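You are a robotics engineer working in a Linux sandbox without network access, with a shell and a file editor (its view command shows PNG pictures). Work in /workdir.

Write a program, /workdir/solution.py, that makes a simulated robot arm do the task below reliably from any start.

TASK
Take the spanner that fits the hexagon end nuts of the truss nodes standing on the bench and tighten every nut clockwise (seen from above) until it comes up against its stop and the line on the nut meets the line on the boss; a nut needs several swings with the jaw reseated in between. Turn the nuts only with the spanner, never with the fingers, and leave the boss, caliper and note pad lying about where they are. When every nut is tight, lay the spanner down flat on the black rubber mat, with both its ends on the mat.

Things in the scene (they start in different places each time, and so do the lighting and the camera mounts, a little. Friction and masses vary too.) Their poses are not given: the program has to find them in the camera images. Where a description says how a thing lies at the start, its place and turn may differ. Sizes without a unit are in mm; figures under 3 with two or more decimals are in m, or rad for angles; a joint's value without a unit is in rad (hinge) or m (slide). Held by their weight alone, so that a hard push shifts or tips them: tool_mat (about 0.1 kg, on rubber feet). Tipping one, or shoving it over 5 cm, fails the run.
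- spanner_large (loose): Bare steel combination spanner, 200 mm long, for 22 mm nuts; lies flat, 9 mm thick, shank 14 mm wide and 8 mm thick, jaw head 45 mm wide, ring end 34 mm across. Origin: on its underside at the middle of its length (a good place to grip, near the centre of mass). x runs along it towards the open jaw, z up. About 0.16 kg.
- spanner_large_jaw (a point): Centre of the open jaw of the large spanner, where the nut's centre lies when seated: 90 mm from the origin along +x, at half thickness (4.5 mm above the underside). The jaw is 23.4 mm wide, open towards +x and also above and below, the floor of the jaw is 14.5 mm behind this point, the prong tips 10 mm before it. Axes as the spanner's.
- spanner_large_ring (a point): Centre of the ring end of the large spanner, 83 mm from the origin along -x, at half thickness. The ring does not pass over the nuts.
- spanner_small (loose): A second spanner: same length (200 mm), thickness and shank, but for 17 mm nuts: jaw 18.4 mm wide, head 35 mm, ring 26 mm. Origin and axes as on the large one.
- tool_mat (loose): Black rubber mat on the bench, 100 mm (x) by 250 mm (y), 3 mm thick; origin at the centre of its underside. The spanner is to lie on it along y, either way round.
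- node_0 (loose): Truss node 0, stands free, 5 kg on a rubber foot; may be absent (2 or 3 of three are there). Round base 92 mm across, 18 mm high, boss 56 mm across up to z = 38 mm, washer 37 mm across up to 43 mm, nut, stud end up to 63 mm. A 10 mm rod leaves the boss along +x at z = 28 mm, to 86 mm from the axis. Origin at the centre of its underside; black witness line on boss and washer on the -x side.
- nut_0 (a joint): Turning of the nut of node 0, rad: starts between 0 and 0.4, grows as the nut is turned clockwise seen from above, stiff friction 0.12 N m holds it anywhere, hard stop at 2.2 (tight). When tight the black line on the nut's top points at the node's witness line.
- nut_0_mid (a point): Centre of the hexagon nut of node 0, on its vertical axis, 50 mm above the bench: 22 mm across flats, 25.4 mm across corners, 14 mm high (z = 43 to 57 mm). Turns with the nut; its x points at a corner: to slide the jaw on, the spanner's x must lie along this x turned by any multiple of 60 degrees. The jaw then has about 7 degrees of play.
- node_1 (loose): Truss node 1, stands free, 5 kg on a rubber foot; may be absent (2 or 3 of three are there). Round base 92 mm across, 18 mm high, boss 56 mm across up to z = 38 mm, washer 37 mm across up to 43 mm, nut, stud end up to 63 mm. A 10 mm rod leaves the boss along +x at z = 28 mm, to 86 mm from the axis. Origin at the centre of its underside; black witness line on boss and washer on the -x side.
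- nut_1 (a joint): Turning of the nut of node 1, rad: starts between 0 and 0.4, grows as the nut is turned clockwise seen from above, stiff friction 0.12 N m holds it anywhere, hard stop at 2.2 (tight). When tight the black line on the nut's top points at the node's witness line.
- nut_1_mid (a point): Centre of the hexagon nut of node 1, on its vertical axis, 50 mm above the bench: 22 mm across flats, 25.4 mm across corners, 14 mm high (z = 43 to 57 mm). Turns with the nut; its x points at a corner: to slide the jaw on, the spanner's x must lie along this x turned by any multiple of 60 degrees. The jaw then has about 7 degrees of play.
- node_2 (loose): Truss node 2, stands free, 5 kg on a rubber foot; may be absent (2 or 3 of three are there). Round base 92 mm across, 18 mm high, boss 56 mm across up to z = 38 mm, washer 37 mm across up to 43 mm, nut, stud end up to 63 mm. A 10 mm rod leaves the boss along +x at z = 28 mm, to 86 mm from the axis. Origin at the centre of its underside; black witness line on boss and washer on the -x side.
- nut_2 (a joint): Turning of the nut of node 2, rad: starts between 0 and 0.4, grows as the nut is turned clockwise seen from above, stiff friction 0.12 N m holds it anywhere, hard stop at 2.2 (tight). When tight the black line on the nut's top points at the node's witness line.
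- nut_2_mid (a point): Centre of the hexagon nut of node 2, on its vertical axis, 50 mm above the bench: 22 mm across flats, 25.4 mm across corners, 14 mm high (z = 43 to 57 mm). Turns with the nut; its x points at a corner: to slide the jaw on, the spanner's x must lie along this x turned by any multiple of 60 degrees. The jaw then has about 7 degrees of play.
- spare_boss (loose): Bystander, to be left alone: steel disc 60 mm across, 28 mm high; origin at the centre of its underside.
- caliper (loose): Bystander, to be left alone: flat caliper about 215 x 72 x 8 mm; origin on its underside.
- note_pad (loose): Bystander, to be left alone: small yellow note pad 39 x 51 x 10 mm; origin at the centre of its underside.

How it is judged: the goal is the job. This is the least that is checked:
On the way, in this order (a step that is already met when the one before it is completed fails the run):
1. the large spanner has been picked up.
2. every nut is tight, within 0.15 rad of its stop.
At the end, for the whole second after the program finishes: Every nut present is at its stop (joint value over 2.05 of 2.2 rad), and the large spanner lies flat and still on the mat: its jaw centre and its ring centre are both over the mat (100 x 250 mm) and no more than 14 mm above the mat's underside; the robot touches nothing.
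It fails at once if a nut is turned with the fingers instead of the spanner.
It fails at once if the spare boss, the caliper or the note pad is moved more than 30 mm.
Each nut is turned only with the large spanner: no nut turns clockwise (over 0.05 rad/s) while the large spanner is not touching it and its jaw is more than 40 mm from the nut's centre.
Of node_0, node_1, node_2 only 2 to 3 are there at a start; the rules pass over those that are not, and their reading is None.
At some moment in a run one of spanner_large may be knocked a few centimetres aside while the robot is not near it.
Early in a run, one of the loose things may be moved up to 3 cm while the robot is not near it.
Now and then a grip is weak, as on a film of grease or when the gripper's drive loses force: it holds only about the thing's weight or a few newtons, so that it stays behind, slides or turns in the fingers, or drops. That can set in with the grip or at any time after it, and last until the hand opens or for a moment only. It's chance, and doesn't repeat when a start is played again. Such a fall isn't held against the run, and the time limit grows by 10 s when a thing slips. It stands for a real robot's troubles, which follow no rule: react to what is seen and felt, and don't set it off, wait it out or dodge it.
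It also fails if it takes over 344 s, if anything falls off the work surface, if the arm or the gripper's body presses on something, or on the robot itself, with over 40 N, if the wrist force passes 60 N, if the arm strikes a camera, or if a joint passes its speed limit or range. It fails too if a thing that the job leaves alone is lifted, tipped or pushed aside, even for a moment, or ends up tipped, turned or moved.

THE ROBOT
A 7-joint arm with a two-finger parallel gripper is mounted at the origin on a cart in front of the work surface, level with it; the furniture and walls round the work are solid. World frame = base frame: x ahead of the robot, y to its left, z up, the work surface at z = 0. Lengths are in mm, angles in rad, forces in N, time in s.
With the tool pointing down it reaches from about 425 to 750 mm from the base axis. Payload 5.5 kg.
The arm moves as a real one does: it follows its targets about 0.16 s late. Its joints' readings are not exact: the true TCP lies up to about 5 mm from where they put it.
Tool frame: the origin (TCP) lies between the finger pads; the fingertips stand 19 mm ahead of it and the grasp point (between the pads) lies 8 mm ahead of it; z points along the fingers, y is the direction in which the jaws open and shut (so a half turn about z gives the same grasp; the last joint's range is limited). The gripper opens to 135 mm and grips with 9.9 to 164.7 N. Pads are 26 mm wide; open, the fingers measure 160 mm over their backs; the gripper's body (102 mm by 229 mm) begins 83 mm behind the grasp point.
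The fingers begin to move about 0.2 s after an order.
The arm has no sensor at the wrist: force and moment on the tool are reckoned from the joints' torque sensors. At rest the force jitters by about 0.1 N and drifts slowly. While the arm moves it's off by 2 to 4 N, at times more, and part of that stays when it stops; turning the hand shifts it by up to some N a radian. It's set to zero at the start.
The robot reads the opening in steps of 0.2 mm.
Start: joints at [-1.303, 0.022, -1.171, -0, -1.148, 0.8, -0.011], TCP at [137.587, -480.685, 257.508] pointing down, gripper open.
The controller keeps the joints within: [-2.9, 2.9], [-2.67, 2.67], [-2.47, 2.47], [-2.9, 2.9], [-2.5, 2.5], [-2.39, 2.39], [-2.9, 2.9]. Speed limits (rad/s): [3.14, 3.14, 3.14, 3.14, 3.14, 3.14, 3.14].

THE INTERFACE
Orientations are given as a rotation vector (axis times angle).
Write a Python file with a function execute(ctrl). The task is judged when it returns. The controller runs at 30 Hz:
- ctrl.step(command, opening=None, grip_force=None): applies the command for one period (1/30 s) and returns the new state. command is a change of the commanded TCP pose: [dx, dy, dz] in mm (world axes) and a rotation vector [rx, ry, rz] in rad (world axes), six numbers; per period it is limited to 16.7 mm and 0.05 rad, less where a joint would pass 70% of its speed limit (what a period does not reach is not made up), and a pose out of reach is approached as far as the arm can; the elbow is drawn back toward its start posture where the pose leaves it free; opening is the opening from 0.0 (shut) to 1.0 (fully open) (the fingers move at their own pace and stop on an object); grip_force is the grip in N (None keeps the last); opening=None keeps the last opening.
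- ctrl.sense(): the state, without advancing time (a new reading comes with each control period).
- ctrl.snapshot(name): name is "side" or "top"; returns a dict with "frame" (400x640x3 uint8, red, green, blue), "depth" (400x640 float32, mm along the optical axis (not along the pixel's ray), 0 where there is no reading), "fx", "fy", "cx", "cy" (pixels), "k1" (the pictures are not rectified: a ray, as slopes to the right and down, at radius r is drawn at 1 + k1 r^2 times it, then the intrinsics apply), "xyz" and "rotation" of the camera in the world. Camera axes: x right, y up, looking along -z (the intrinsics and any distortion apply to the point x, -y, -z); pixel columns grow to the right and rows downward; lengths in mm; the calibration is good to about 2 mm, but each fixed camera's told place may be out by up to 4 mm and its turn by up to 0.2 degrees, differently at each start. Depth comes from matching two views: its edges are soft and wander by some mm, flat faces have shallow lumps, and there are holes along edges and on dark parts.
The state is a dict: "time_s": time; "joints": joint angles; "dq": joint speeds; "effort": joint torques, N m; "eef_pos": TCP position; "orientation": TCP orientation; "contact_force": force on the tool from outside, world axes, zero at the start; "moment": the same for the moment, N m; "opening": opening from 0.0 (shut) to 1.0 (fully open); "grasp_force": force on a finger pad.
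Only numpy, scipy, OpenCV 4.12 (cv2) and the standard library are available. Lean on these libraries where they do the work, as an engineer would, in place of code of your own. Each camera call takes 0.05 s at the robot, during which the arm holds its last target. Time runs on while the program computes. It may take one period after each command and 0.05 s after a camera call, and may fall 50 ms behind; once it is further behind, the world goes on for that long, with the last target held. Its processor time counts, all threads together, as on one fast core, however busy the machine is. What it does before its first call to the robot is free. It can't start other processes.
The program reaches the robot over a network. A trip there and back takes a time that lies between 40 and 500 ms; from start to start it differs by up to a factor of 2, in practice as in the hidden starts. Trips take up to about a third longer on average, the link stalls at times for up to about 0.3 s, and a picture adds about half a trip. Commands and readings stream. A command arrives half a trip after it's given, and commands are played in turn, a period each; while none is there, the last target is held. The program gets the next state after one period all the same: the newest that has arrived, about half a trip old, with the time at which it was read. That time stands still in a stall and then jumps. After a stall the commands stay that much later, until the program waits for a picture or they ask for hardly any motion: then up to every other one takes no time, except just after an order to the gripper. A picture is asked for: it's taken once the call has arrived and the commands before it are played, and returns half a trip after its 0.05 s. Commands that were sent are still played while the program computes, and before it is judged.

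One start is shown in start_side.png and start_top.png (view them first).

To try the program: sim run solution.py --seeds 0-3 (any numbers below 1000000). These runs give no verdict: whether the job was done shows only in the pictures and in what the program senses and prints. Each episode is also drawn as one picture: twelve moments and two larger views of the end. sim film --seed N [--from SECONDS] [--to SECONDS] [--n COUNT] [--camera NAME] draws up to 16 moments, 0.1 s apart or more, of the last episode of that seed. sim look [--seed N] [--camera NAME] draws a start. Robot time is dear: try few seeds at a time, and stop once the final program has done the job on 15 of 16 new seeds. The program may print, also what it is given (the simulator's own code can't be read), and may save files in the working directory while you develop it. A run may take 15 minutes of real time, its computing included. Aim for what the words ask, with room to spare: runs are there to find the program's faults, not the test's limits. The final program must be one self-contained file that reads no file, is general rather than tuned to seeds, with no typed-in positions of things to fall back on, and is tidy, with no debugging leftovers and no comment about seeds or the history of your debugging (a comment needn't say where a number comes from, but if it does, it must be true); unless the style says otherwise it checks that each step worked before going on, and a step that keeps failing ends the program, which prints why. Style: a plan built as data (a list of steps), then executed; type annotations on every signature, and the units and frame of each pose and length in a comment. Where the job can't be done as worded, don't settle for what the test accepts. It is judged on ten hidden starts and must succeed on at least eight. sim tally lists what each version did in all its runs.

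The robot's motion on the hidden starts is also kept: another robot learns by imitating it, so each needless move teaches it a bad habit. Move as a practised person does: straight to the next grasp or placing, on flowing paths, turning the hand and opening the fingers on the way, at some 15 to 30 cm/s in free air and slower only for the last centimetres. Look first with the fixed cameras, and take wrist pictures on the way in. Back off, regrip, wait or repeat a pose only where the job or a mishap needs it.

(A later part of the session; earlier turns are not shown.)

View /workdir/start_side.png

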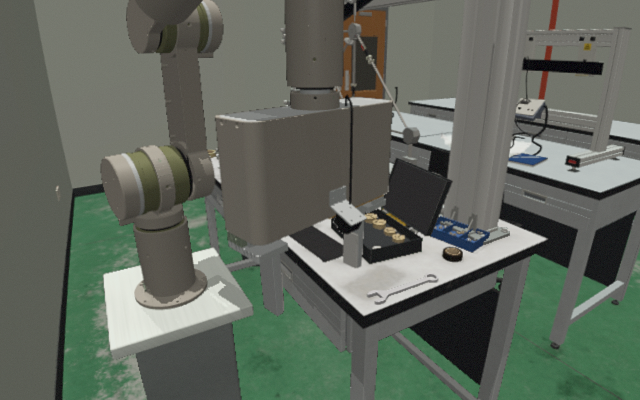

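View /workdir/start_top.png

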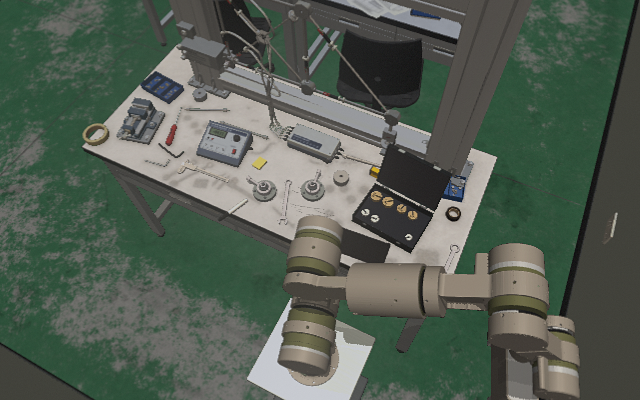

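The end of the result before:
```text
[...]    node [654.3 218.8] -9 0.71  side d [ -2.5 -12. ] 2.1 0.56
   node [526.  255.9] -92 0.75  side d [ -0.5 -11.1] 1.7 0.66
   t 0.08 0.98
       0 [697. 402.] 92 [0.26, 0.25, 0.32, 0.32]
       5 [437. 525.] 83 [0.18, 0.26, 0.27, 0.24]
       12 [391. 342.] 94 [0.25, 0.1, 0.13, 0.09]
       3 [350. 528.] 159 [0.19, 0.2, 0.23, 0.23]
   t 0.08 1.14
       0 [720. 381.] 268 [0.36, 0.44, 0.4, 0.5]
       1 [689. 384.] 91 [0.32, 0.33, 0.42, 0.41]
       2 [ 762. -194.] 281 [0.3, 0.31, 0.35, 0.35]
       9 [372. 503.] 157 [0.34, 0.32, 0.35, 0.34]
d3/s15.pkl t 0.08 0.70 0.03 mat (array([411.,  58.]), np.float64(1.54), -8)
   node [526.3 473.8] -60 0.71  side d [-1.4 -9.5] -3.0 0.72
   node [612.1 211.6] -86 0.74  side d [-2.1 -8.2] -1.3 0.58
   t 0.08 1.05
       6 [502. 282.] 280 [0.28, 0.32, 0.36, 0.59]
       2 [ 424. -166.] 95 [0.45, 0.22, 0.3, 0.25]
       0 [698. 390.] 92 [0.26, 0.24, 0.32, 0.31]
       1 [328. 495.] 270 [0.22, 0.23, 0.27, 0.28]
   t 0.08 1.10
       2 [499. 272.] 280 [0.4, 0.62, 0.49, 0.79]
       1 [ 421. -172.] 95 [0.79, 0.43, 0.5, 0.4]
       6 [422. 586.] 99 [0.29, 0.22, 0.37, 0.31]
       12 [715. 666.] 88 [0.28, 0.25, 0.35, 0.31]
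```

```bash
cd /workdir; cat > t2.py <<'E'
from tv import *
import tv
L={1:(421,-196,99),12:(423,-192,99),13:(433,-190,86),15:(421,-172,95),11:(411,-194,88),9:(415,-118,79)}
T={0:(495,299,264),2:(410,357,93),4:(426,294,123),5:(444,347,119),6:(430,331,96),8:(450,280,306),7:(382,368,267),14:(391,342,94)}
SM={0:(413,-192,93),5:(415,-191,98),6:(445,-190,306),2:(501,-236,156)}
rows=[]
for D,cam,sh,dd in((L,1,LARGE,'d3'),(L,0,LARGE,'d2'),(T,0,LARGE,'d3'),(SM,1,SMALL,'d3')):
    acc=[]
    for s,(x,y,h) in D.items():
        v=View(pickle.load(open(dd+'/s%02d.pkl'%s,'rb'))['look'][cam]); de=v.detail(25)
        p=fit(v,de,sh,Pose(np.array([x,y],float),np.radians(h)),(14,14),.02,2)
        X,Y=np.meshgrid(np.arange(-120,120,1/6),np.arange(-32,32,1/6))
        w=p.xy+turned(np.dstack([X,Y]),p.heading)
        a=cv2.remap(de,v.pixels(np.dstack([w,X*0+9])),None,cv2.INTER_CUBIC); acc.append(a); print(s,round(p.score,2),end='; ')
    im=cv2.cvtColor(np.clip(128+700*np.mean(acc,0),0,255).astype('u1'),cv2.COLOR_GRAY2BGR)
    for o in sh[0].outlines: cv2.polylines(im,[((o+(120,32))*6).astype('i4')],True,(0,0,255))
    rows.append(im)
cv2.imwrite('pics/a.png',np.vstack(rows))
rows=[]
for s in (0,7,8,10,11,14):
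    d=pickle.load(open('d3/s%02d.pkl'%s,'rb'))['look']
    rows.append(np.hstack([ortho(c,np.clip(128+600*View(c).detail(25),0,255).astype('u1'),z=5,x0=330,x1=720,y0=-400,y1=640,s=1.3) for c in d]))
cv2.imwrite('pics/b.png',np.vstack(rows))
E
python3 t2.py
```

View /workdir/pics/a.png

View /workdir/pics/b.png

```text
1 0.77; 12 0.83; 13 0.79; 15 0.83; 11 0.59; 9 0.63; 1 0.53; 12 0.42; 13 0.38; 15 0.54; 11 0.72; 9 0.71; 0 0.56; 2 0.6; 4 0.59; 5 0.57; 6 0.6; 8 0.59; 7 0.6; 14 0.52; 0 0.79; 5 0.68; 6 0.8; 2 0.79;
```

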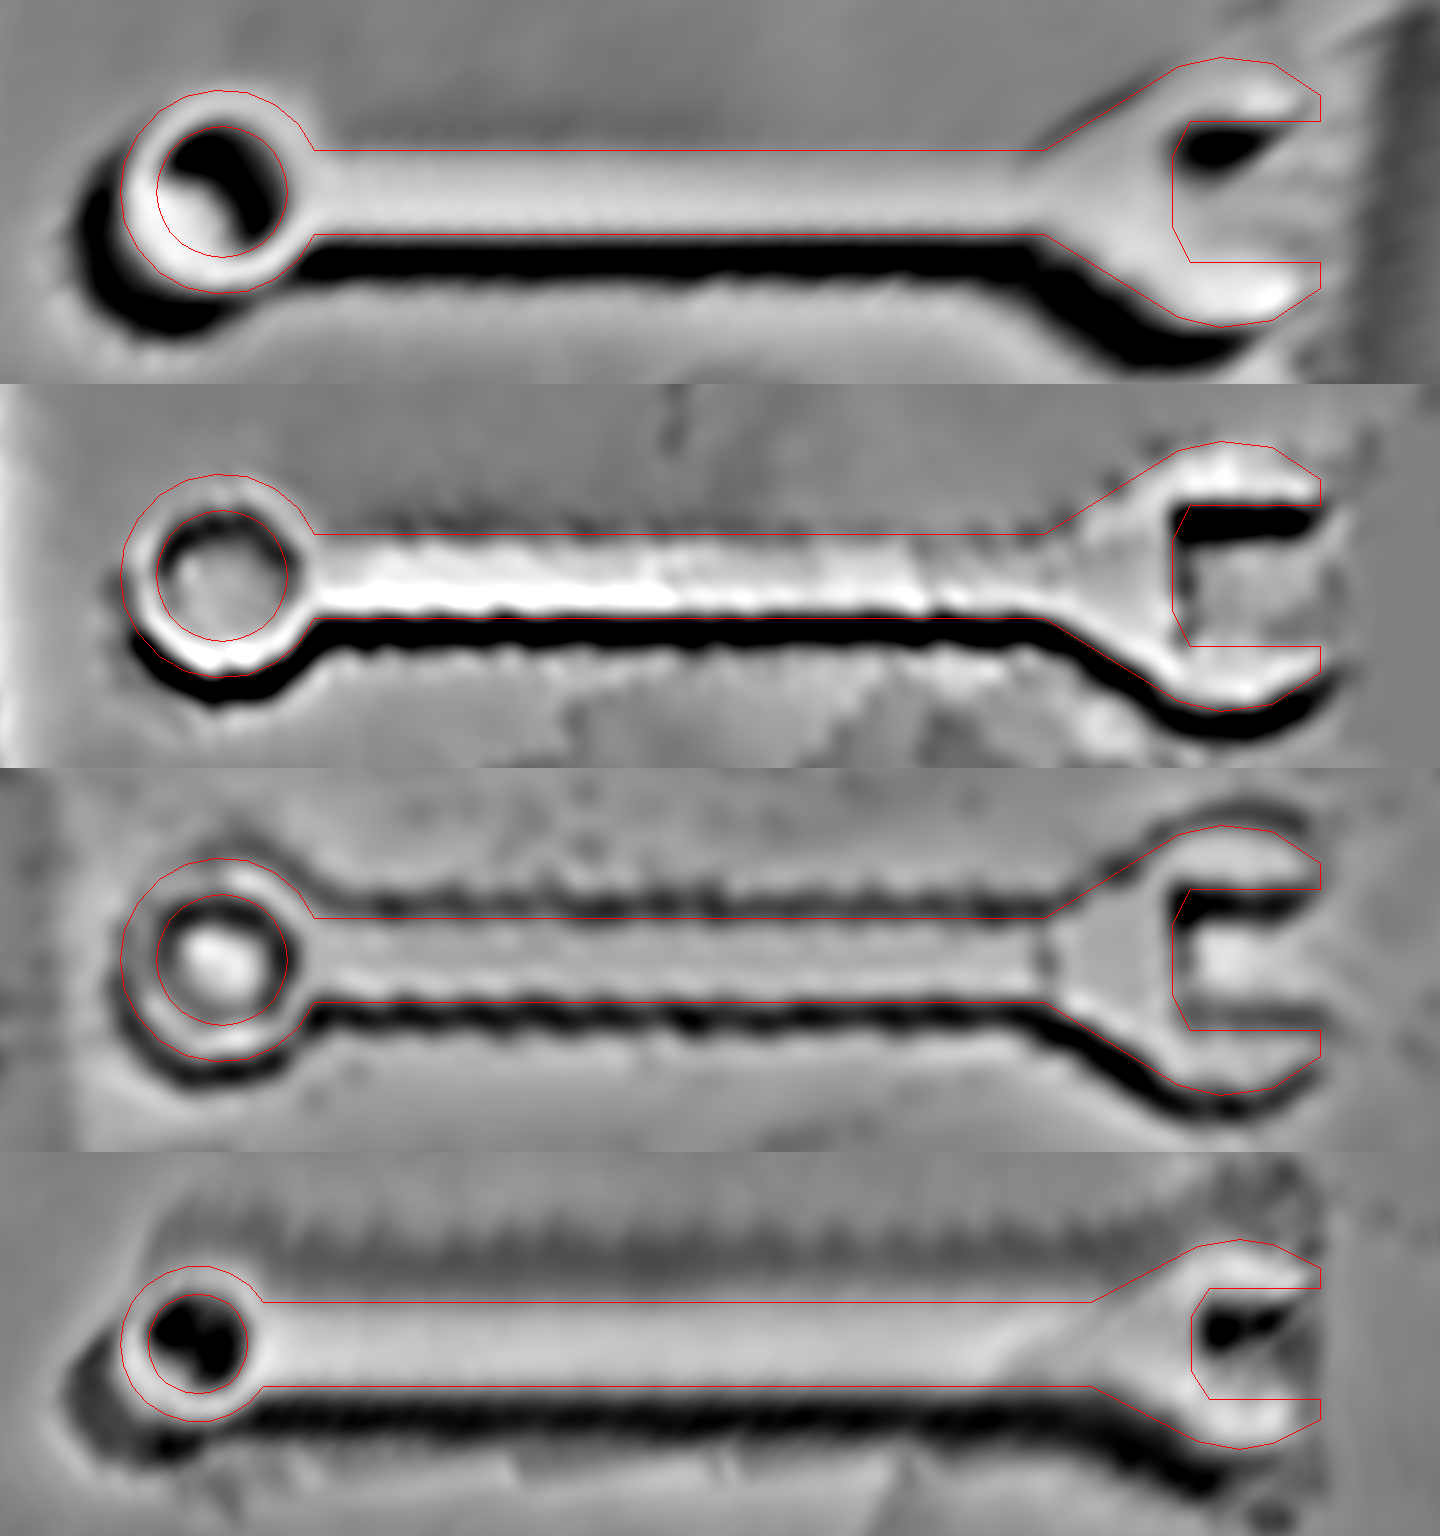

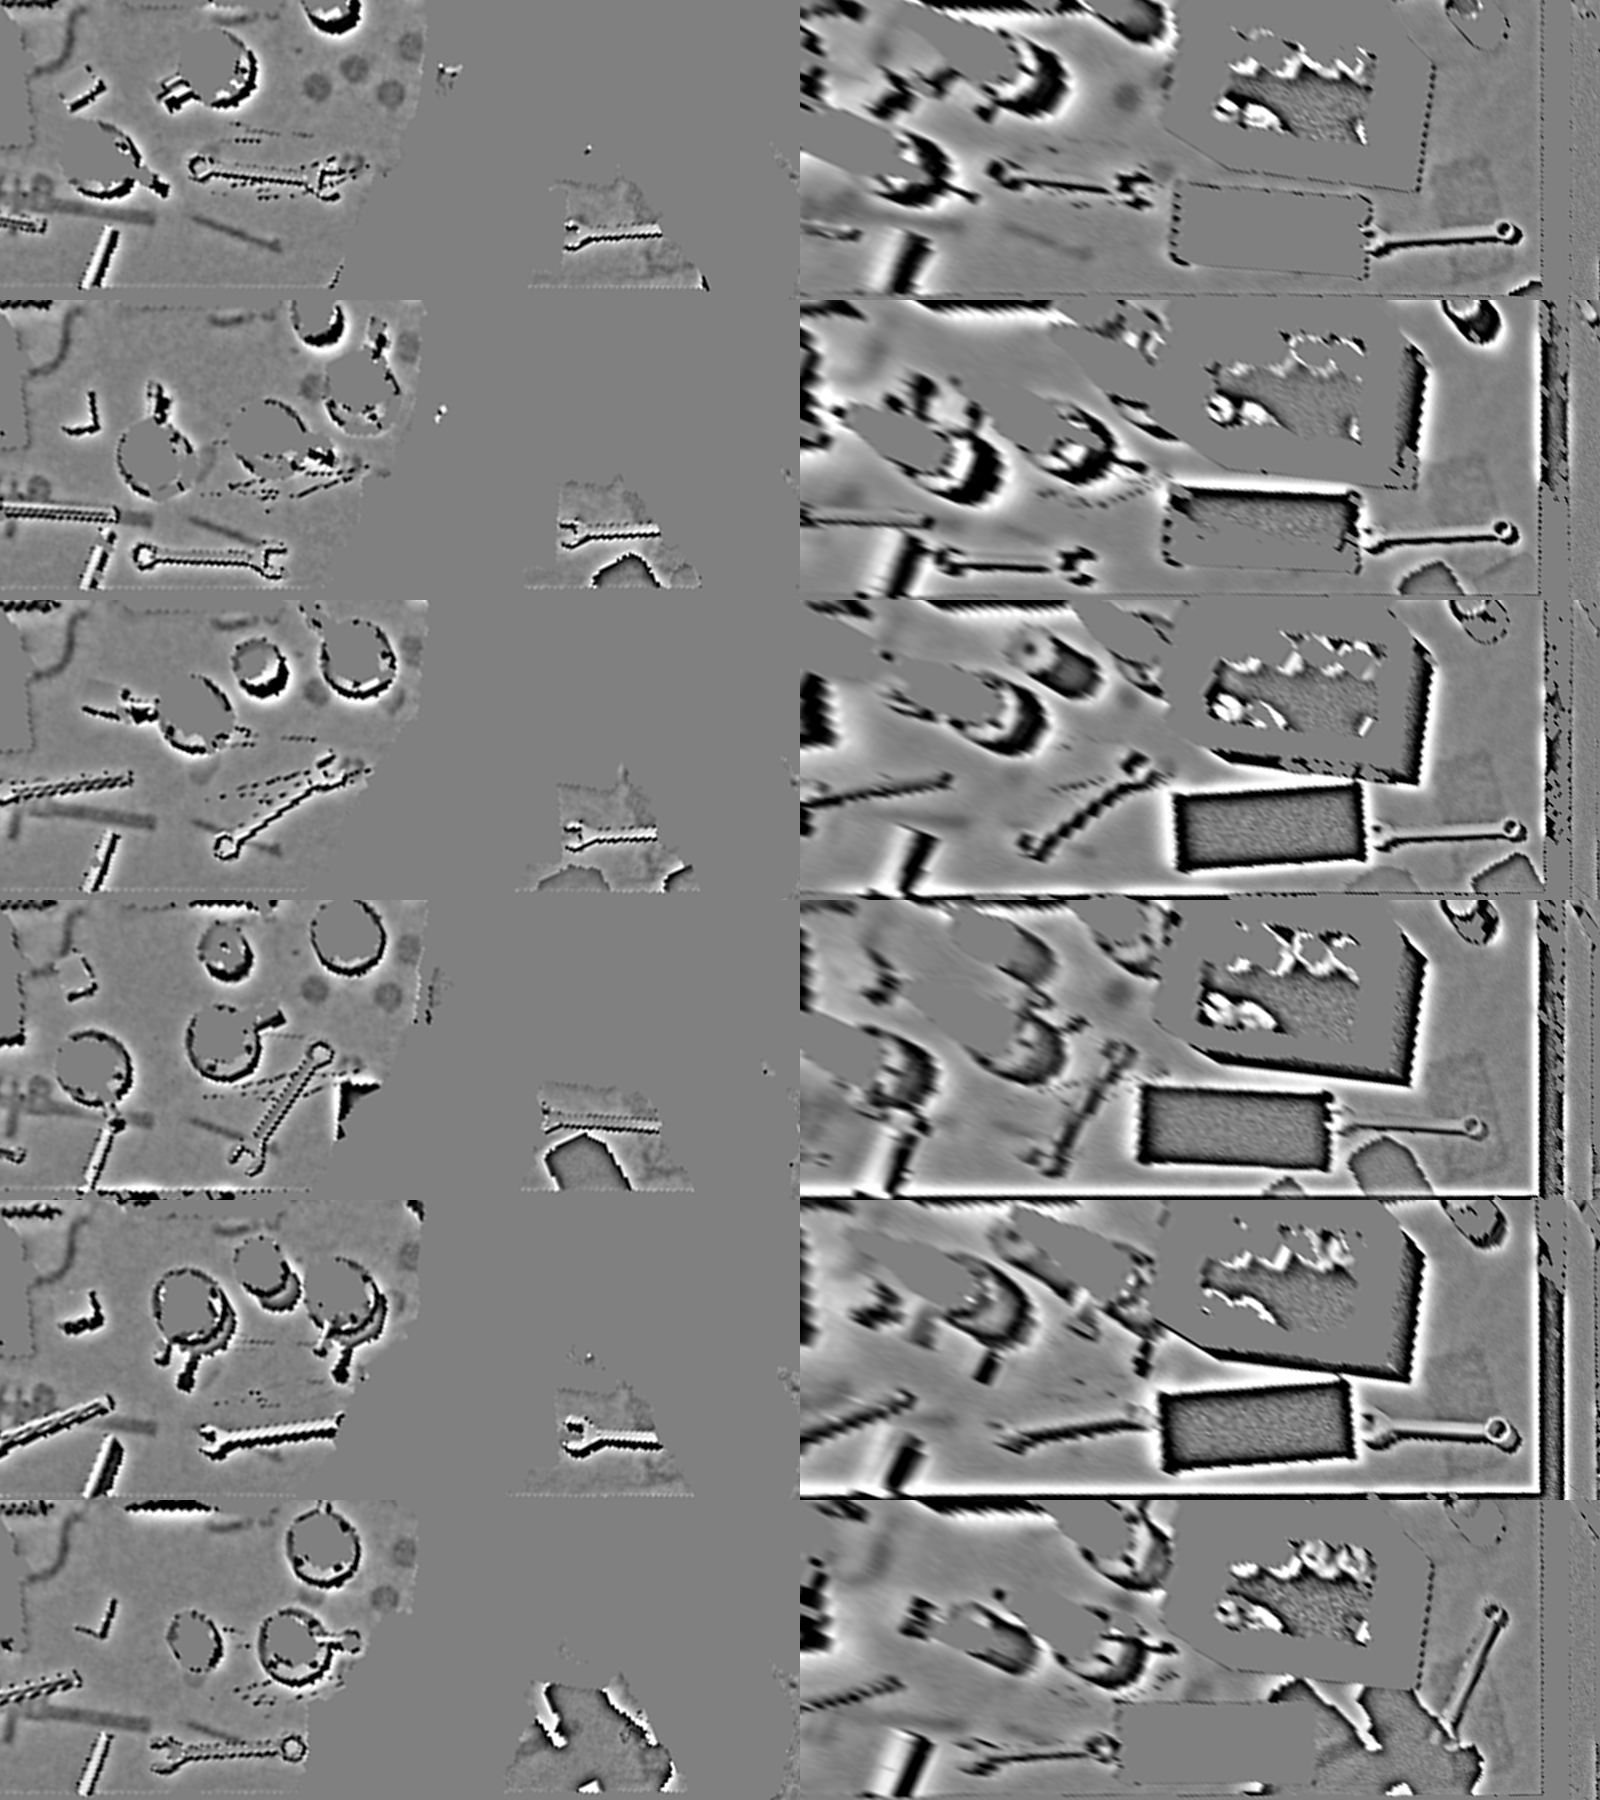

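```bash
cd /workdir; python3 - <<'E'
s=open('parts/b_vision.py').read()
a=s.index('    def detail('); b=s.index('CELL = 1.5')
s=s[:a]+'''    def detail(self, ceiling: float, thin: bool = False) -> Array:
        """Fine relative contrast, blank on things higher than the ceiling (mm).

        With `thin`, only narrow dark marks count, so that the borders of shadows and black things drop out.
        """
        log = np.log(self.grey + 15)
        usable = self.height < ceiling
        if thin:
            log -= cv2.morphologyEx(log, cv2.MORPH_CLOSE, cv2.getStructuringElement(cv2.MORPH_ELLIPSE, (7, 7)))
        else:
            usable &= self.grey > 0.27 * self.white
        weight = cv2.erode(usable.astype(np.float32), np.ones((3, 3), np.uint8))
        mean = cv2.GaussianBlur(log * weight, (0, 0), COARSE) / (cv2.GaussianBlur(weight, (0, 0), COARSE) + 1e-6)
        return 0.25 * np.tanh((log - mean) / 0.25) * weight


'''+s[b:]
s=s.replace("(floor + 3, j), (floor, 0.5 * j)]])","(floor, j)]])")
s=s.replace('''    for view in views:
        black = (view.grey < 0.4 * view.white)''','''    for view, level in product(views, (0.3, 0.42, 0.55)):
        black = (view.grey < level * view.white)''')
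a=s.index('def find_bars')
s=s[:a]+'''def find_bars(view: View, detail: Array, count: int) -> list[Pose]:
    """Long straight streaks on the bench, the clearest first: places where a spanner may lie."""
    centre = Pose(WORK_AREA.mean(0), 0.0)
    half = ((WORK_AREA[1] - WORK_AREA[0]) / 2 / CELL).astype(int)
    plan = view.rectify(np.clip(detail, -0.08, 0.08), centre, 5, tuple(half))[::2, ::2]
    size = int(np.hypot(*plan.shape))
    headings = np.arange(0, 180, 3)
    energies = []
    for degrees in headings:
        turn = cv2.getRotationMatrix2D(tuple(half / 2), float(degrees), 1)
        turn[:, 2] += size / 2 - half / 2
        level = cv2.warpAffine(plan, turn, (size, size))
        energy = cv2.blur(cv2.blur(level, (39, 1)) ** 2, (1, 7)) / (cv2.blur(level ** 2, (39, 7)) + 3e-4)
        energies.append(cv2.warpAffine(energy, turn, plan.shape[::-1], flags=cv2.WARP_INVERSE_MAP))
    stack = np.array(energies)
    best = stack.max(0)
    bars: list[Pose] = []
    peaks = np.argwhere((best == ndimage.maximum_filter(best, 9)) & (best > 0.15))
    for row, col in peaks[np.argsort(-best[tuple(peaks.T)])]:
        k = int(np.argmax(stack[:, row, col]))
        heading = np.radians(headings[k] + 3 * summit(stack[:, row, col].take([k - 1, k, k + 1], mode="wrap")))
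        xy = centre.xy + CELL * (2 * np.array([col, row]) - half)
        if not any((np.abs(turned(xy - bar.xy, -bar.heading)) < (45, 12)).all() for bar in bars):
            bars.append(Pose(xy, float(heading)))
    return bars[:count]


@dataclass(frozen=True)
class Sighting:
    """A spanner found on the bench."""
    pose: Pose
    largeness: float  # how much better the large shape matches than the small one
    per_view: tuple[Pose, ...]  # where each camera puts it


def find_spanners(views: tuple[View, ...]) -> list[Sighting]:
    """Everything on the bench that looks like a spanner, the best match first."""
    details = [view.detail(30, thin=True) for view in views]
    rough = []
    for view, detail in zip(views, details):
        for bar in find_bars(view, detail, 8):
            rough.append(max((slide(view, detail, shape, replace(bar, heading=bar.heading + flip), (55, 12))
                              for shape in (LARGE, SMALL) for flip in (0, np.pi)), key=lambda p: p.score))
    places: list[Pose] = []
    for pose in sorted(rough, key=lambda p: -p.score):
        if all(np.linalg.norm(pose.xy - p.xy) > 30 for p in places):
            places.append(pose)
    sightings = []
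    for place in places[:4]:
        options = {}
        for flip in (0, np.pi):
            for name, shape in (("large", LARGE), ("small", SMALL)):
                guess = replace(place, heading=place.heading + flip)
                options[name, flip] = [fit(v, d, shape, guess, (20, 18), 0.025, 1) for v, d in zip(views, details)]
        total = {key: sum(p.score ** 2 for p in poses) for key, poses in options.items()}
        name, flip = max(total, key=total.get)
        poses = options[name, flip]
        sightings.append(Sighting(replace(max(poses, key=lambda p: p.score), score=np.sqrt(total[name, flip])),
                                  total["large", flip] - total["small", flip], tuple(poses)))
    return sorted(sightings, key=lambda s: -s.pose.score)
'''
open('parts/b_vision.py','w').write(s)
s=open('parts/a_head.py').read().replace("from typing","from itertools import product\nfrom typing"); open('parts/a_head.py','w').write(s)
E
cat > t3.py <<'E'
from tv import *
for f in sorted(glob.glob(sys.argv[1]+'/s*')):
    d=pickle.load(open(f,'rb')); top,side=View(d['look'][0]),View(d['look'][1]); t0=time.process_time()
    S=find_spanners((top,side)); m=find_mat([side]); print(f,'%.2f'%(time.process_time()-t0),m and round(m.score), len(find_nodes(top)))
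    for s in S: print('   ',s.pose.xy.round(),round(np.degrees(s.pose.heading)),'%.2f L%.2f'%(s.pose.score,s.largeness),[round(p.score,2) for p in s.per_view],(s.per_view[1].xy-s.per_view[0].xy).round())
E
export OMP_NUM_THREADS=1 OPENBLAS_NUM_THREADS=1; python3 t3.py d3
```

```text
d3/s00.pkl 1.31 -9 2
    [ 413. -192.] 93 0.82 L-0.46 [0.39, 0.72] [-8. -4.]
    [726. 412.] 90 0.65 L-0.20 [0.44, 0.48] [-5. 15.]
    [694. 334.] 271 0.52 L-0.12 [0.33, 0.4] [-12. -14.]
    [347. 278.] 270 0.50 L-0.12 [0.43, 0.25] [-11. -15.]
d3/s01.pkl 1.28 -13 3
    [324. 332.] 269 0.58 L-0.22 [0.38, 0.44] [-17.  14.]
    [734. 396.] 85 0.57 L-0.20 [0.4, 0.4] [11.  5.]
    [327. 412.] 88 0.56 L-0.22 [0.29, 0.48] [-14. -19.]
    [701. 335.] 270 0.55 L-0.08 [0.34, 0.43] [  4. -18.]
d3/s02.pkl 1.24 -2 2
    [407. 363.] 93 0.95 L0.53 [0.61, 0.72] [-4.  6.]
    [ 501. -236.] 156 0.78 L-0.35 [0.04, 0.78] [-6. -3.]
    [738. 398.] 87 0.68 L-0.23 [0.37, 0.57] [6. 1.]
    [347. 304.] 450 0.51 L-0.12 [0.4, 0.31] [-18. -27.]
d3/s03.pkl 1.33 -7 3
    [727. 408.] 91 0.63 L-0.16 [0.38, 0.51] [4. 9.]
    [699. 342.] 269 0.48 L-0.08 [0.34, 0.33] [-5. 24.]
    [ 342. -103.] 91 0.39 L-0.07 [0.36, 0.15] [ -5. -10.]
    [ 343. -193.] 270 0.38 L-0.09 [0.36, 0.13] [-18. -18.]
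d3/s04.pkl 1.32 -5 2
    [428. 292.] 123 1.00 L0.39 [0.57, 0.83] [ 2. -2.]
    [ 419. -191.] 81 0.91 L-0.60 [0.44, 0.8] [ 4. -4.]
    [320. 318.] 268 0.57 L-0.22 [0.37, 0.44] [-18.  12.]
    [336. -87.] 91 0.39 L-0.07 [0.38, 0.1] [-15.  15.]
d3/s05.pkl 1.34 -8 2
    [323. 318.] 271 0.58 L-0.23 [0.41, 0.41] [-18.   5.]
    [734. 426.] 90 0.56 L-0.12 [0.25, 0.5] [12. 18.]
    [ 340. -100.] 272 0.42 L-0.12 [0.35, 0.22] [-18.  24.]
    [ 340. -208.] 269 0.41 L-0.09 [0.39, 0.11] [-16.  21.]
d3/s06.pkl 1.31 -6 2
    [738. 428.] 90 0.58 L-0.14 [0.33, 0.48] [12. 18.]
    [705. 381.] 270 0.48 L-0.12 [0.27, 0.4] [-18. -10.]
    [326. 108.] 268 0.46 L-0.14 [0.01, 0.46] [ -1. -36.]
    [344. -76.] 91 0.41 L-0.09 [0.39, 0.13] [-18. -20.]
d3/s07.pkl 1.28 -6 3
    [728. 417.] 91 0.59 L-0.12 [0.35, 0.47] [-2.  8.]
    [345. 303.] 269 0.42 L-0.12 [0.35, 0.24] [ -7. -13.]
    [ 345. -113.] 91 0.39 L-0.08 [0.39, 0.04] [-12.  -2.]
    [ 346. -198.] 270 0.38 L-0.07 [0.38, 0.04] [-13.  21.]
d3/s08.pkl 1.18 -5 2
    [450. 271.] 306 0.97 L0.40 [0.57, 0.79] [ -0. -10.]
    [729. 405.] 90 0.63 L-0.18 [0.41, 0.48] [4. 9.]
    [341. -97.] 90 0.43 L-0.10 [0.41, 0.14] [-17.  18.]
    [ 341. -204.] 270 0.39 L-0.08 [0.38, 0.07] [-16.  22.]
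d3/s09.pkl 1.26 -7 2
    [406. 354.] 99 1.04 L-0.66 [0.67, 0.79] [-12.   0.]
    [ 412. -119.] 80 0.94 L0.59 [0.51, 0.8] [-11.  -0.]
    [725. 421.] 90 0.57 L-0.12 [0.31, 0.48] [-7. 12.]
    [348. -85.] 90 0.42 L-0.10 [0.42, 0.07] [-15.  14.]
d3/s10.pkl 1.31 -6 3
    [453. 275.] 145 0.78 L0.20 [0.48, 0.62] [-2.  3.]
    [ 430. -150.] 87 0.65 L-0.26 [0.37, 0.53] [-1.  4.]
    [323. 413.] 270 0.58 L-0.23 [0.25, 0.52] [-20. -14.]
    [332. 301.] 271 0.57 L-0.21 [0.41, 0.4] [-10.  17.]
d3/s11.pkl 1.19 -1 2
    [418. 280.] 98 0.90 L-0.38 [0.64, 0.64] [8. 6.]
    [324. 409.] 271 0.61 L-0.22 [0.28, 0.55] [-11. -37.]
    [760. 176.] 277 0.53 L-0.08 [0.47, 0.25] [ 21. -18.]
    [736. 436.] 91 0.46 L-0.07 [0.16, 0.43] [18. 20.]
d3/s12.pkl 1.15 -7 2
    [716. 359.] 270 0.60 L-0.20 [0.35, 0.48] [-13. -21.]
    [345. 310.] 270 0.46 L-0.14 [0.4, 0.24] [-11. -22.]
    [343. -91.] 90 0.45 L-0.11 [0.41, 0.17] [-12.  10.]
    [ 343. -198.] 269 0.40 L-0.08 [0.39, 0.08] [-10.  21.]
d3/s13.pkl 1.09 -6 2
    [470. 244.] 0 0.97 L-0.50 [0.53, 0.81] [-6. -1.]
    [731. 386.] 88 0.61 L-0.23 [0.38, 0.48] [  2. -21.]
    [347. 321.] 270 0.45 L-0.13 [0.38, 0.24] [ -6. -12.]
    [322.  83.] 269 0.44 L-0.13 [0.06, 0.43] [-3. 15.]
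d3/s14.pkl 1.14 -4 2
    [723. 387.] 268 0.58 L-0.12 [0.34, 0.47] [  2. -10.]
    [693. 382.] 269 0.53 L-0.11 [0.36, 0.39] [ -5. -19.]
    [ 341. -189.] 270 0.40 L-0.08 [0.37, 0.14] [-19.  21.]
    [340. -80.] 90 0.40 L-0.09 [0.38, 0.13] [-18.  -9.]
d3/s15.pkl 1.17 -6 2
    [499. 272.] 280 1.02 L-0.58 [0.62, 0.81] [ -3. -10.]
    [320. 643.] 271 0.65 L-0.29 [0.41, 0.5] [-7. 10.]
    [729. 383.] 88 0.61 L-0.20 [0.42, 0.43] [ 6. -9.]
    [340. -73.] 272 0.44 L-0.14 [0.33, 0.29] [-19.  29.]
```

```bash
cd /workdir; python3 - <<'E'
s=open('parts/b_vision.py').read()
s=s.replace('''(7, 7)))
        else:''','''(7, 7)))
            black = cv2.morphologyEx((self.grey < 0.36 * self.white).astype(np.uint8), cv2.MORPH_OPEN, np.ones((3, 3), np.uint8))
            usable = ndimage.binary_erosion(usable & (self.height > -25) & (black == 0), iterations=1)
        else:''')
s=s.replace('''    plan = view.rectify(np.clip(detail, -0.08, 0.08), centre, 5, tuple(half))[::2, ::2]
''','''    plan = view.rectify(np.clip(detail, -0.08, 0.08), centre, 5, tuple(half))[::2, ::2]
    bright = (view.grey > 0.4 * view.white) & (np.abs(view.height) < 22)
    open_bench = cv2.blur(view.rectify(bright.astype(np.float32), centre, 5, tuple(half))[::2, ::2], (17, 17)) > 0.8
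''').replace("(best > 0.15))","(best > 0.15) & open_bench)").replace("best = stack.max(0)","best = stack.max(0) * open_bench").replace(" & open_bench)",")")
s=s.replace('''            rough.append(max((slide(view, detail, shape, replace(bar, heading=bar.heading + flip), (55, 12))
                              for shape in (LARGE, SMALL) for flip in (0, np.pi)), key=lambda p: p.score))
''','''            ends = [max((slide(view, detail, shape, replace(bar, heading=bar.heading + flip), (55, 12))
                         for shape in (LARGE, SMALL)), key=lambda p: p.score) for flip in (0, np.pi)]
            worse, better = sorted(ends, key=lambda p: p.score)
            rough.append(replace(better, score=2 * better.score - worse.score))  # a mere line fits both ways round
''')
open('parts/b_vision.py','w').write(s)
E
export OMP_NUM_THREADS=1 OPENBLAS_NUM_THREADS=1; python3 t3.py d3 | awk '/^d/{n=0} n++<4'; python3 t3.py d2| awk '/^d/{n=0} n++<4'
```

```text
d3/s00.pkl 1.26 -9 2
    [486. 294.] 264 0.96 L0.53 [0.53, 0.8] [-9. -5.]
    [ 414. -192.] 93 0.85 L-0.46 [0.37, 0.77] [-7. -4.]
    [759. 177.] 97 0.34 L-0.05 [0.29, 0.17] [12.  1.]
d3/s01.pkl 1.13 -13 3
    [519. 387.] 274 0.87 L-0.43 [0.54, 0.68] [  4. -14.]
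    [ 421. -196.] 99 0.82 L0.41 [0.32, 0.76] [ 4. -9.]
    [752. 184.] 97 0.36 L-0.04 [0.33, 0.15] [-11. -19.]
d3/s02.pkl 1.21 -2 2
    [407. 363.] 93 0.95 L0.53 [0.61, 0.72] [-4.  6.]
    [ 501. -236.] 156 0.78 L-0.34 [0.03, 0.78] [-9. -0.]
    [466. 611.] 456 0.39 L-0.12 [0.13, 0.37] [-9. 10.]
d3/s03.pkl 1.14 -7 3
    [373. 342.] 272 0.93 L-0.53 [0.53, 0.76] [-0. -7.]
    [ 457. -233.] 191 0.65 L0.21 [0.02, 0.65] [-1.  1.]
    [755. 175.] 98 0.38 L-0.04 [0.29, 0.25] [ 7. 22.]
d3/s04.pkl 1.07 -5 2
    [428. 292.] 123 1.00 L0.39 [0.57, 0.83] [ 2. -2.]
    [ 419. -191.] 81 0.91 L-0.59 [0.4, 0.82] [ 4. -4.]
    [440. 602.] 92 0.59 L-0.19 [0.28, 0.52] [-1.  9.]
d3/s05.pkl 1.13 -8 2
    [445. 355.] 121 0.82 L0.10 [0.33, 0.75] [2. 7.]
    [ 415. -191.] 97 0.82 L-0.47 [0.28, 0.76] [3. 2.]
    [469. 638.] 106 0.58 L-0.12 [0.17, 0.55] [  7. -14.]
d3/s06.pkl 1.07 -6 2
    [430. 330.] 96 0.98 L0.55 [0.7, 0.69] [3. 2.]
    [ 445. -190.] 307 0.79 L-0.40 [0.27, 0.75] [2. 2.]
    [476. 576.] 106 0.59 L-0.16 [0.25, 0.54] [-1. 15.]
d3/s07.pkl 1.07 -6 3
    [ 416. -188.] 92 0.90 L-0.54 [0.38, 0.81] [-6. -1.]
    [696. 396.] 89 0.37 L-0.06 [0.04, 0.37] [-8. 10.]
    [760. 181.] 97 0.33 L-0.05 [0.29, 0.16] [ 18. -20.]
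d3/s08.pkl 1.12 -5 2
    [450. 271.] 306 0.97 L0.40 [0.57, 0.79] [ -0. -10.]
    [ 418. -200.] 92 0.86 L-0.55 [0.32, 0.8] [ 1. -7.]
    [477. 548.] 98 0.58 L-0.11 [0.28, 0.51] [-0.  2.]
d3/s09.pkl 1.12 -7 2
    [406. 355.] 99 1.01 L-0.64 [0.66, 0.77] [-12.   0.]
    [ 412. -119.] 80 0.92 L0.55 [0.47, 0.79] [-11.  -1.]
    [778. 180.] 277 0.46 L-0.06 [0.39, 0.24] [-19.  16.]
d3/s10.pkl 1.07 -6 3
    [453. 275.] 145 0.78 L0.20 [0.48, 0.62] [-2.  3.]
    [ 430. -150.] 87 0.63 L-0.24 [0.34, 0.53] [-1.  4.]
    [731. 428.] 91 0.43 L-0.09 [0.18, 0.39] [ 6. 20.]
d3/s11.pkl 1.09 -1 2
    [426. 286.] 98 0.89 L-0.33 [0.62, 0.64] [8. 6.]
    [ 420. -191.] 87 0.82 L0.42 [0.43, 0.69] [11.  3.]
    [760. 174.] 278 0.50 L-0.06 [0.45, 0.23] [ 17. -15.]
d3/s12.pkl 1.11 -7 2
    [469. 277.] 88 0.96 L-0.64 [0.58, 0.77] [-9. -3.]
    [ 423. -192.] 99 0.87 L0.52 [0.34, 0.8] [-6.  0.]
    [758. 178.] 97 0.37 L-0.04 [0.29, 0.23] [13. 23.]
d3/s13.pkl 1.12 -6 2
    [470. 244.] 0 0.96 L-0.49 [0.51, 0.81] [-6. -1.]
    [ 433. -190.] 86 0.85 L0.52 [0.39, 0.76] [-5. -0.]
    [437. 531.] 267 0.38 L-0.10 [0.26, 0.28] [-8. -2.]
d3/s14.pkl 1.08 -4 2
    [394. 332.] 93 0.79 L0.43 [0.52, 0.59] [ -1. -13.]
    [694. 392.] 89 0.46 L-0.09 [0.21, 0.41] [ -3. -14.]
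    [ 490. -230.] 158 0.40 L-0.12 [0.02, 0.4] [-25.  -8.]
d3/s15.pkl 1.14 -6 2
    [499. 272.] 280 1.00 L-0.55 [0.59, 0.81] [ -3. -10.]
    [ 421. -172.] 95 0.92 L0.56 [0.41, 0.82] [-2. -6.]
    [426. 586.] 99 0.58 L-0.15 [0.32, 0.48] [-4. -3.]
d2/s00.pkl 1.14 -9 2
    [486. 294.] 264 0.95 L0.52 [0.52, 0.8] [-9. -5.]
    [446. 443.] 92 0.24 L-0.02 [0.16, 0.18] [  6. -16.]
    [444. 519.] 260 0.22 L-0.02 [0.19, 0.12] [-10. -13.]
d2/s01.pkl 1.14 -13 3
    [ 421. -196.] 99 0.89 L0.51 [0.47, 0.75] [ 4. -9.]
    [519. 387.] 274 0.85 L-0.43 [0.54, 0.65] [  4. -13.]
    [463. 582.] 442 0.33 L-0.06 [0.19, 0.27] [13. 19.]
d2/s02.pkl 1.13 -2 2
    [407. 363.] 93 0.94 L0.52 [0.61, 0.72] [-4.  6.]
    [ 501. -236.] 156 0.79 L-0.36 [0.12, 0.78] [-4. -3.]
    [463. 631.] 97 0.46 L-0.11 [0.13, 0.44] [-2. -4.]
d2/s03.pkl 1.15 -7 2
    [373. 342.] 272 0.93 L-0.52 [0.52, 0.76] [-0. -7.]
    [ 453. -234.] 11 0.47 L-0.11 [0.02, 0.47] [-20.  -3.]
    [347. 363.] 91 0.29 L-0.05 [0.16, 0.25] [-6. 16.]
d2/s04.pkl 1.16 -6 2
    [ 419. -191.] 81 1.02 L-0.78 [0.6, 0.83] [ 4. -3.]
    [440. 602.] 93 0.58 L-0.17 [0.27, 0.51] [-1.  9.]
    [420. 234.] 482 0.27 L-0.02 [0.11, 0.24] [  1. -28.]
d2/s05.pkl 1.17 -2 2
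    [445. 355.] 121 0.83 L0.11 [0.34, 0.75] [2. 7.]
    [ 414. -191.] 98 0.80 L-0.47 [0.45, 0.66] [2. 2.]
    [469. 638.] 106 0.58 L-0.12 [0.17, 0.55] [  7. -14.]
d2/s06.pkl 1.06 -6 1
    [433. 333.] 95 0.96 L0.50 [0.66, 0.69] [3. 2.]
    [ 445. -190.] 306 0.79 L-0.40 [0.25, 0.74] [2. 3.]
    [476. 576.] 106 0.59 L-0.16 [0.25, 0.54] [-1. 15.]
d2/s07.pkl 1.10 -3 2
    [ 416. -188.] 93 0.91 L-0.60 [0.53, 0.73] [-6.  0.]
    [440. 568.] 87 0.37 L-0.08 [0.21, 0.3] [-3.  2.]
    [694. 396.] 89 0.30 L-0.02 [0.04, 0.3] [-9. 10.]
d2/s08.pkl 1.11 -5 2
    [450. 271.] 306 0.95 L0.33 [0.52, 0.79] [ -0. -10.]
    [477. 548.] 98 0.59 L-0.12 [0.29, 0.52] [-0.  3.]
    [697. 381.] 91 0.28 L-0.04 [0.06, 0.28] [ 2. -3.]
d2/s09.pkl 1.17 -7 2
    [ 412. -119.] 80 1.04 L0.78 [0.64, 0.81] [-10.  -1.]
    [406. 355.] 99 1.02 L-0.65 [0.67, 0.77] [-12.   0.]
    [693. 390.] 91 0.29 L-0.02 [0.05, 0.29] [-10.   4.]
d2/s10.pkl 1.26 -5 3
    [453. 275.] 145 0.79 L0.21 [0.48, 0.63] [-2.  3.]
    [733. 418.] 88 0.43 L-0.08 [0.15, 0.4] [ 8. 13.]
    [698. 365.] 269 0.31 L-0.03 [0.14, 0.28] [-4. 16.]
d2/s11.pkl 1.19 -1 2
    [ 420. -191.] 87 0.96 L0.61 [0.66, 0.69] [10.  2.]
    [426. 286.] 98 0.83 L-0.25 [0.54, 0.64] [8. 6.]
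    [738. 388.] 449 0.43 L-0.10 [0.02, 0.43] [ 22. -18.]
d2/s12.pkl 1.12 -5 2
    [469. 277.] 88 0.93 L-0.51 [0.51, 0.77] [-9. -5.]
    [ 423. -192.] 99 0.87 L0.50 [0.45, 0.75] [-6.  1.]
    [419. 350.] 248 0.26 L-0.03 [0.24, 0.1] [-10. -12.]
d2/s13.pkl 1.20 -1 2
    [470. 244.] 0 0.90 L-0.39 [0.4, 0.81] [-5. -2.]
    [437. 531.] 266 0.39 L-0.10 [0.27, 0.28] [-7.  2.]
    [424. 205.] 177 0.25 L-0.01 [0.02, 0.25] [  2. -18.]
d2/s14.pkl 1.24 -6 2
    [394. 332.] 93 0.75 L0.37 [0.47, 0.58] [ -1. -13.]
    [461. 578.] 283 0.38 L-0.05 [0.18, 0.34] [-10. -24.]
    [ 491. -232.] 159 0.35 L-0.01 [0.03, 0.35] [  1. -14.]
d2/s15.pkl 1.26 -4 2
    [499. 272.] 280 0.92 L-0.38 [0.44, 0.81] [ -3. -11.]
    [ 421. -172.] 95 0.88 L0.53 [0.51, 0.71] [-2. -5.]
    [426. 586.] 99 0.57 L-0.15 [0.31, 0.48] [-4. -3.]
```

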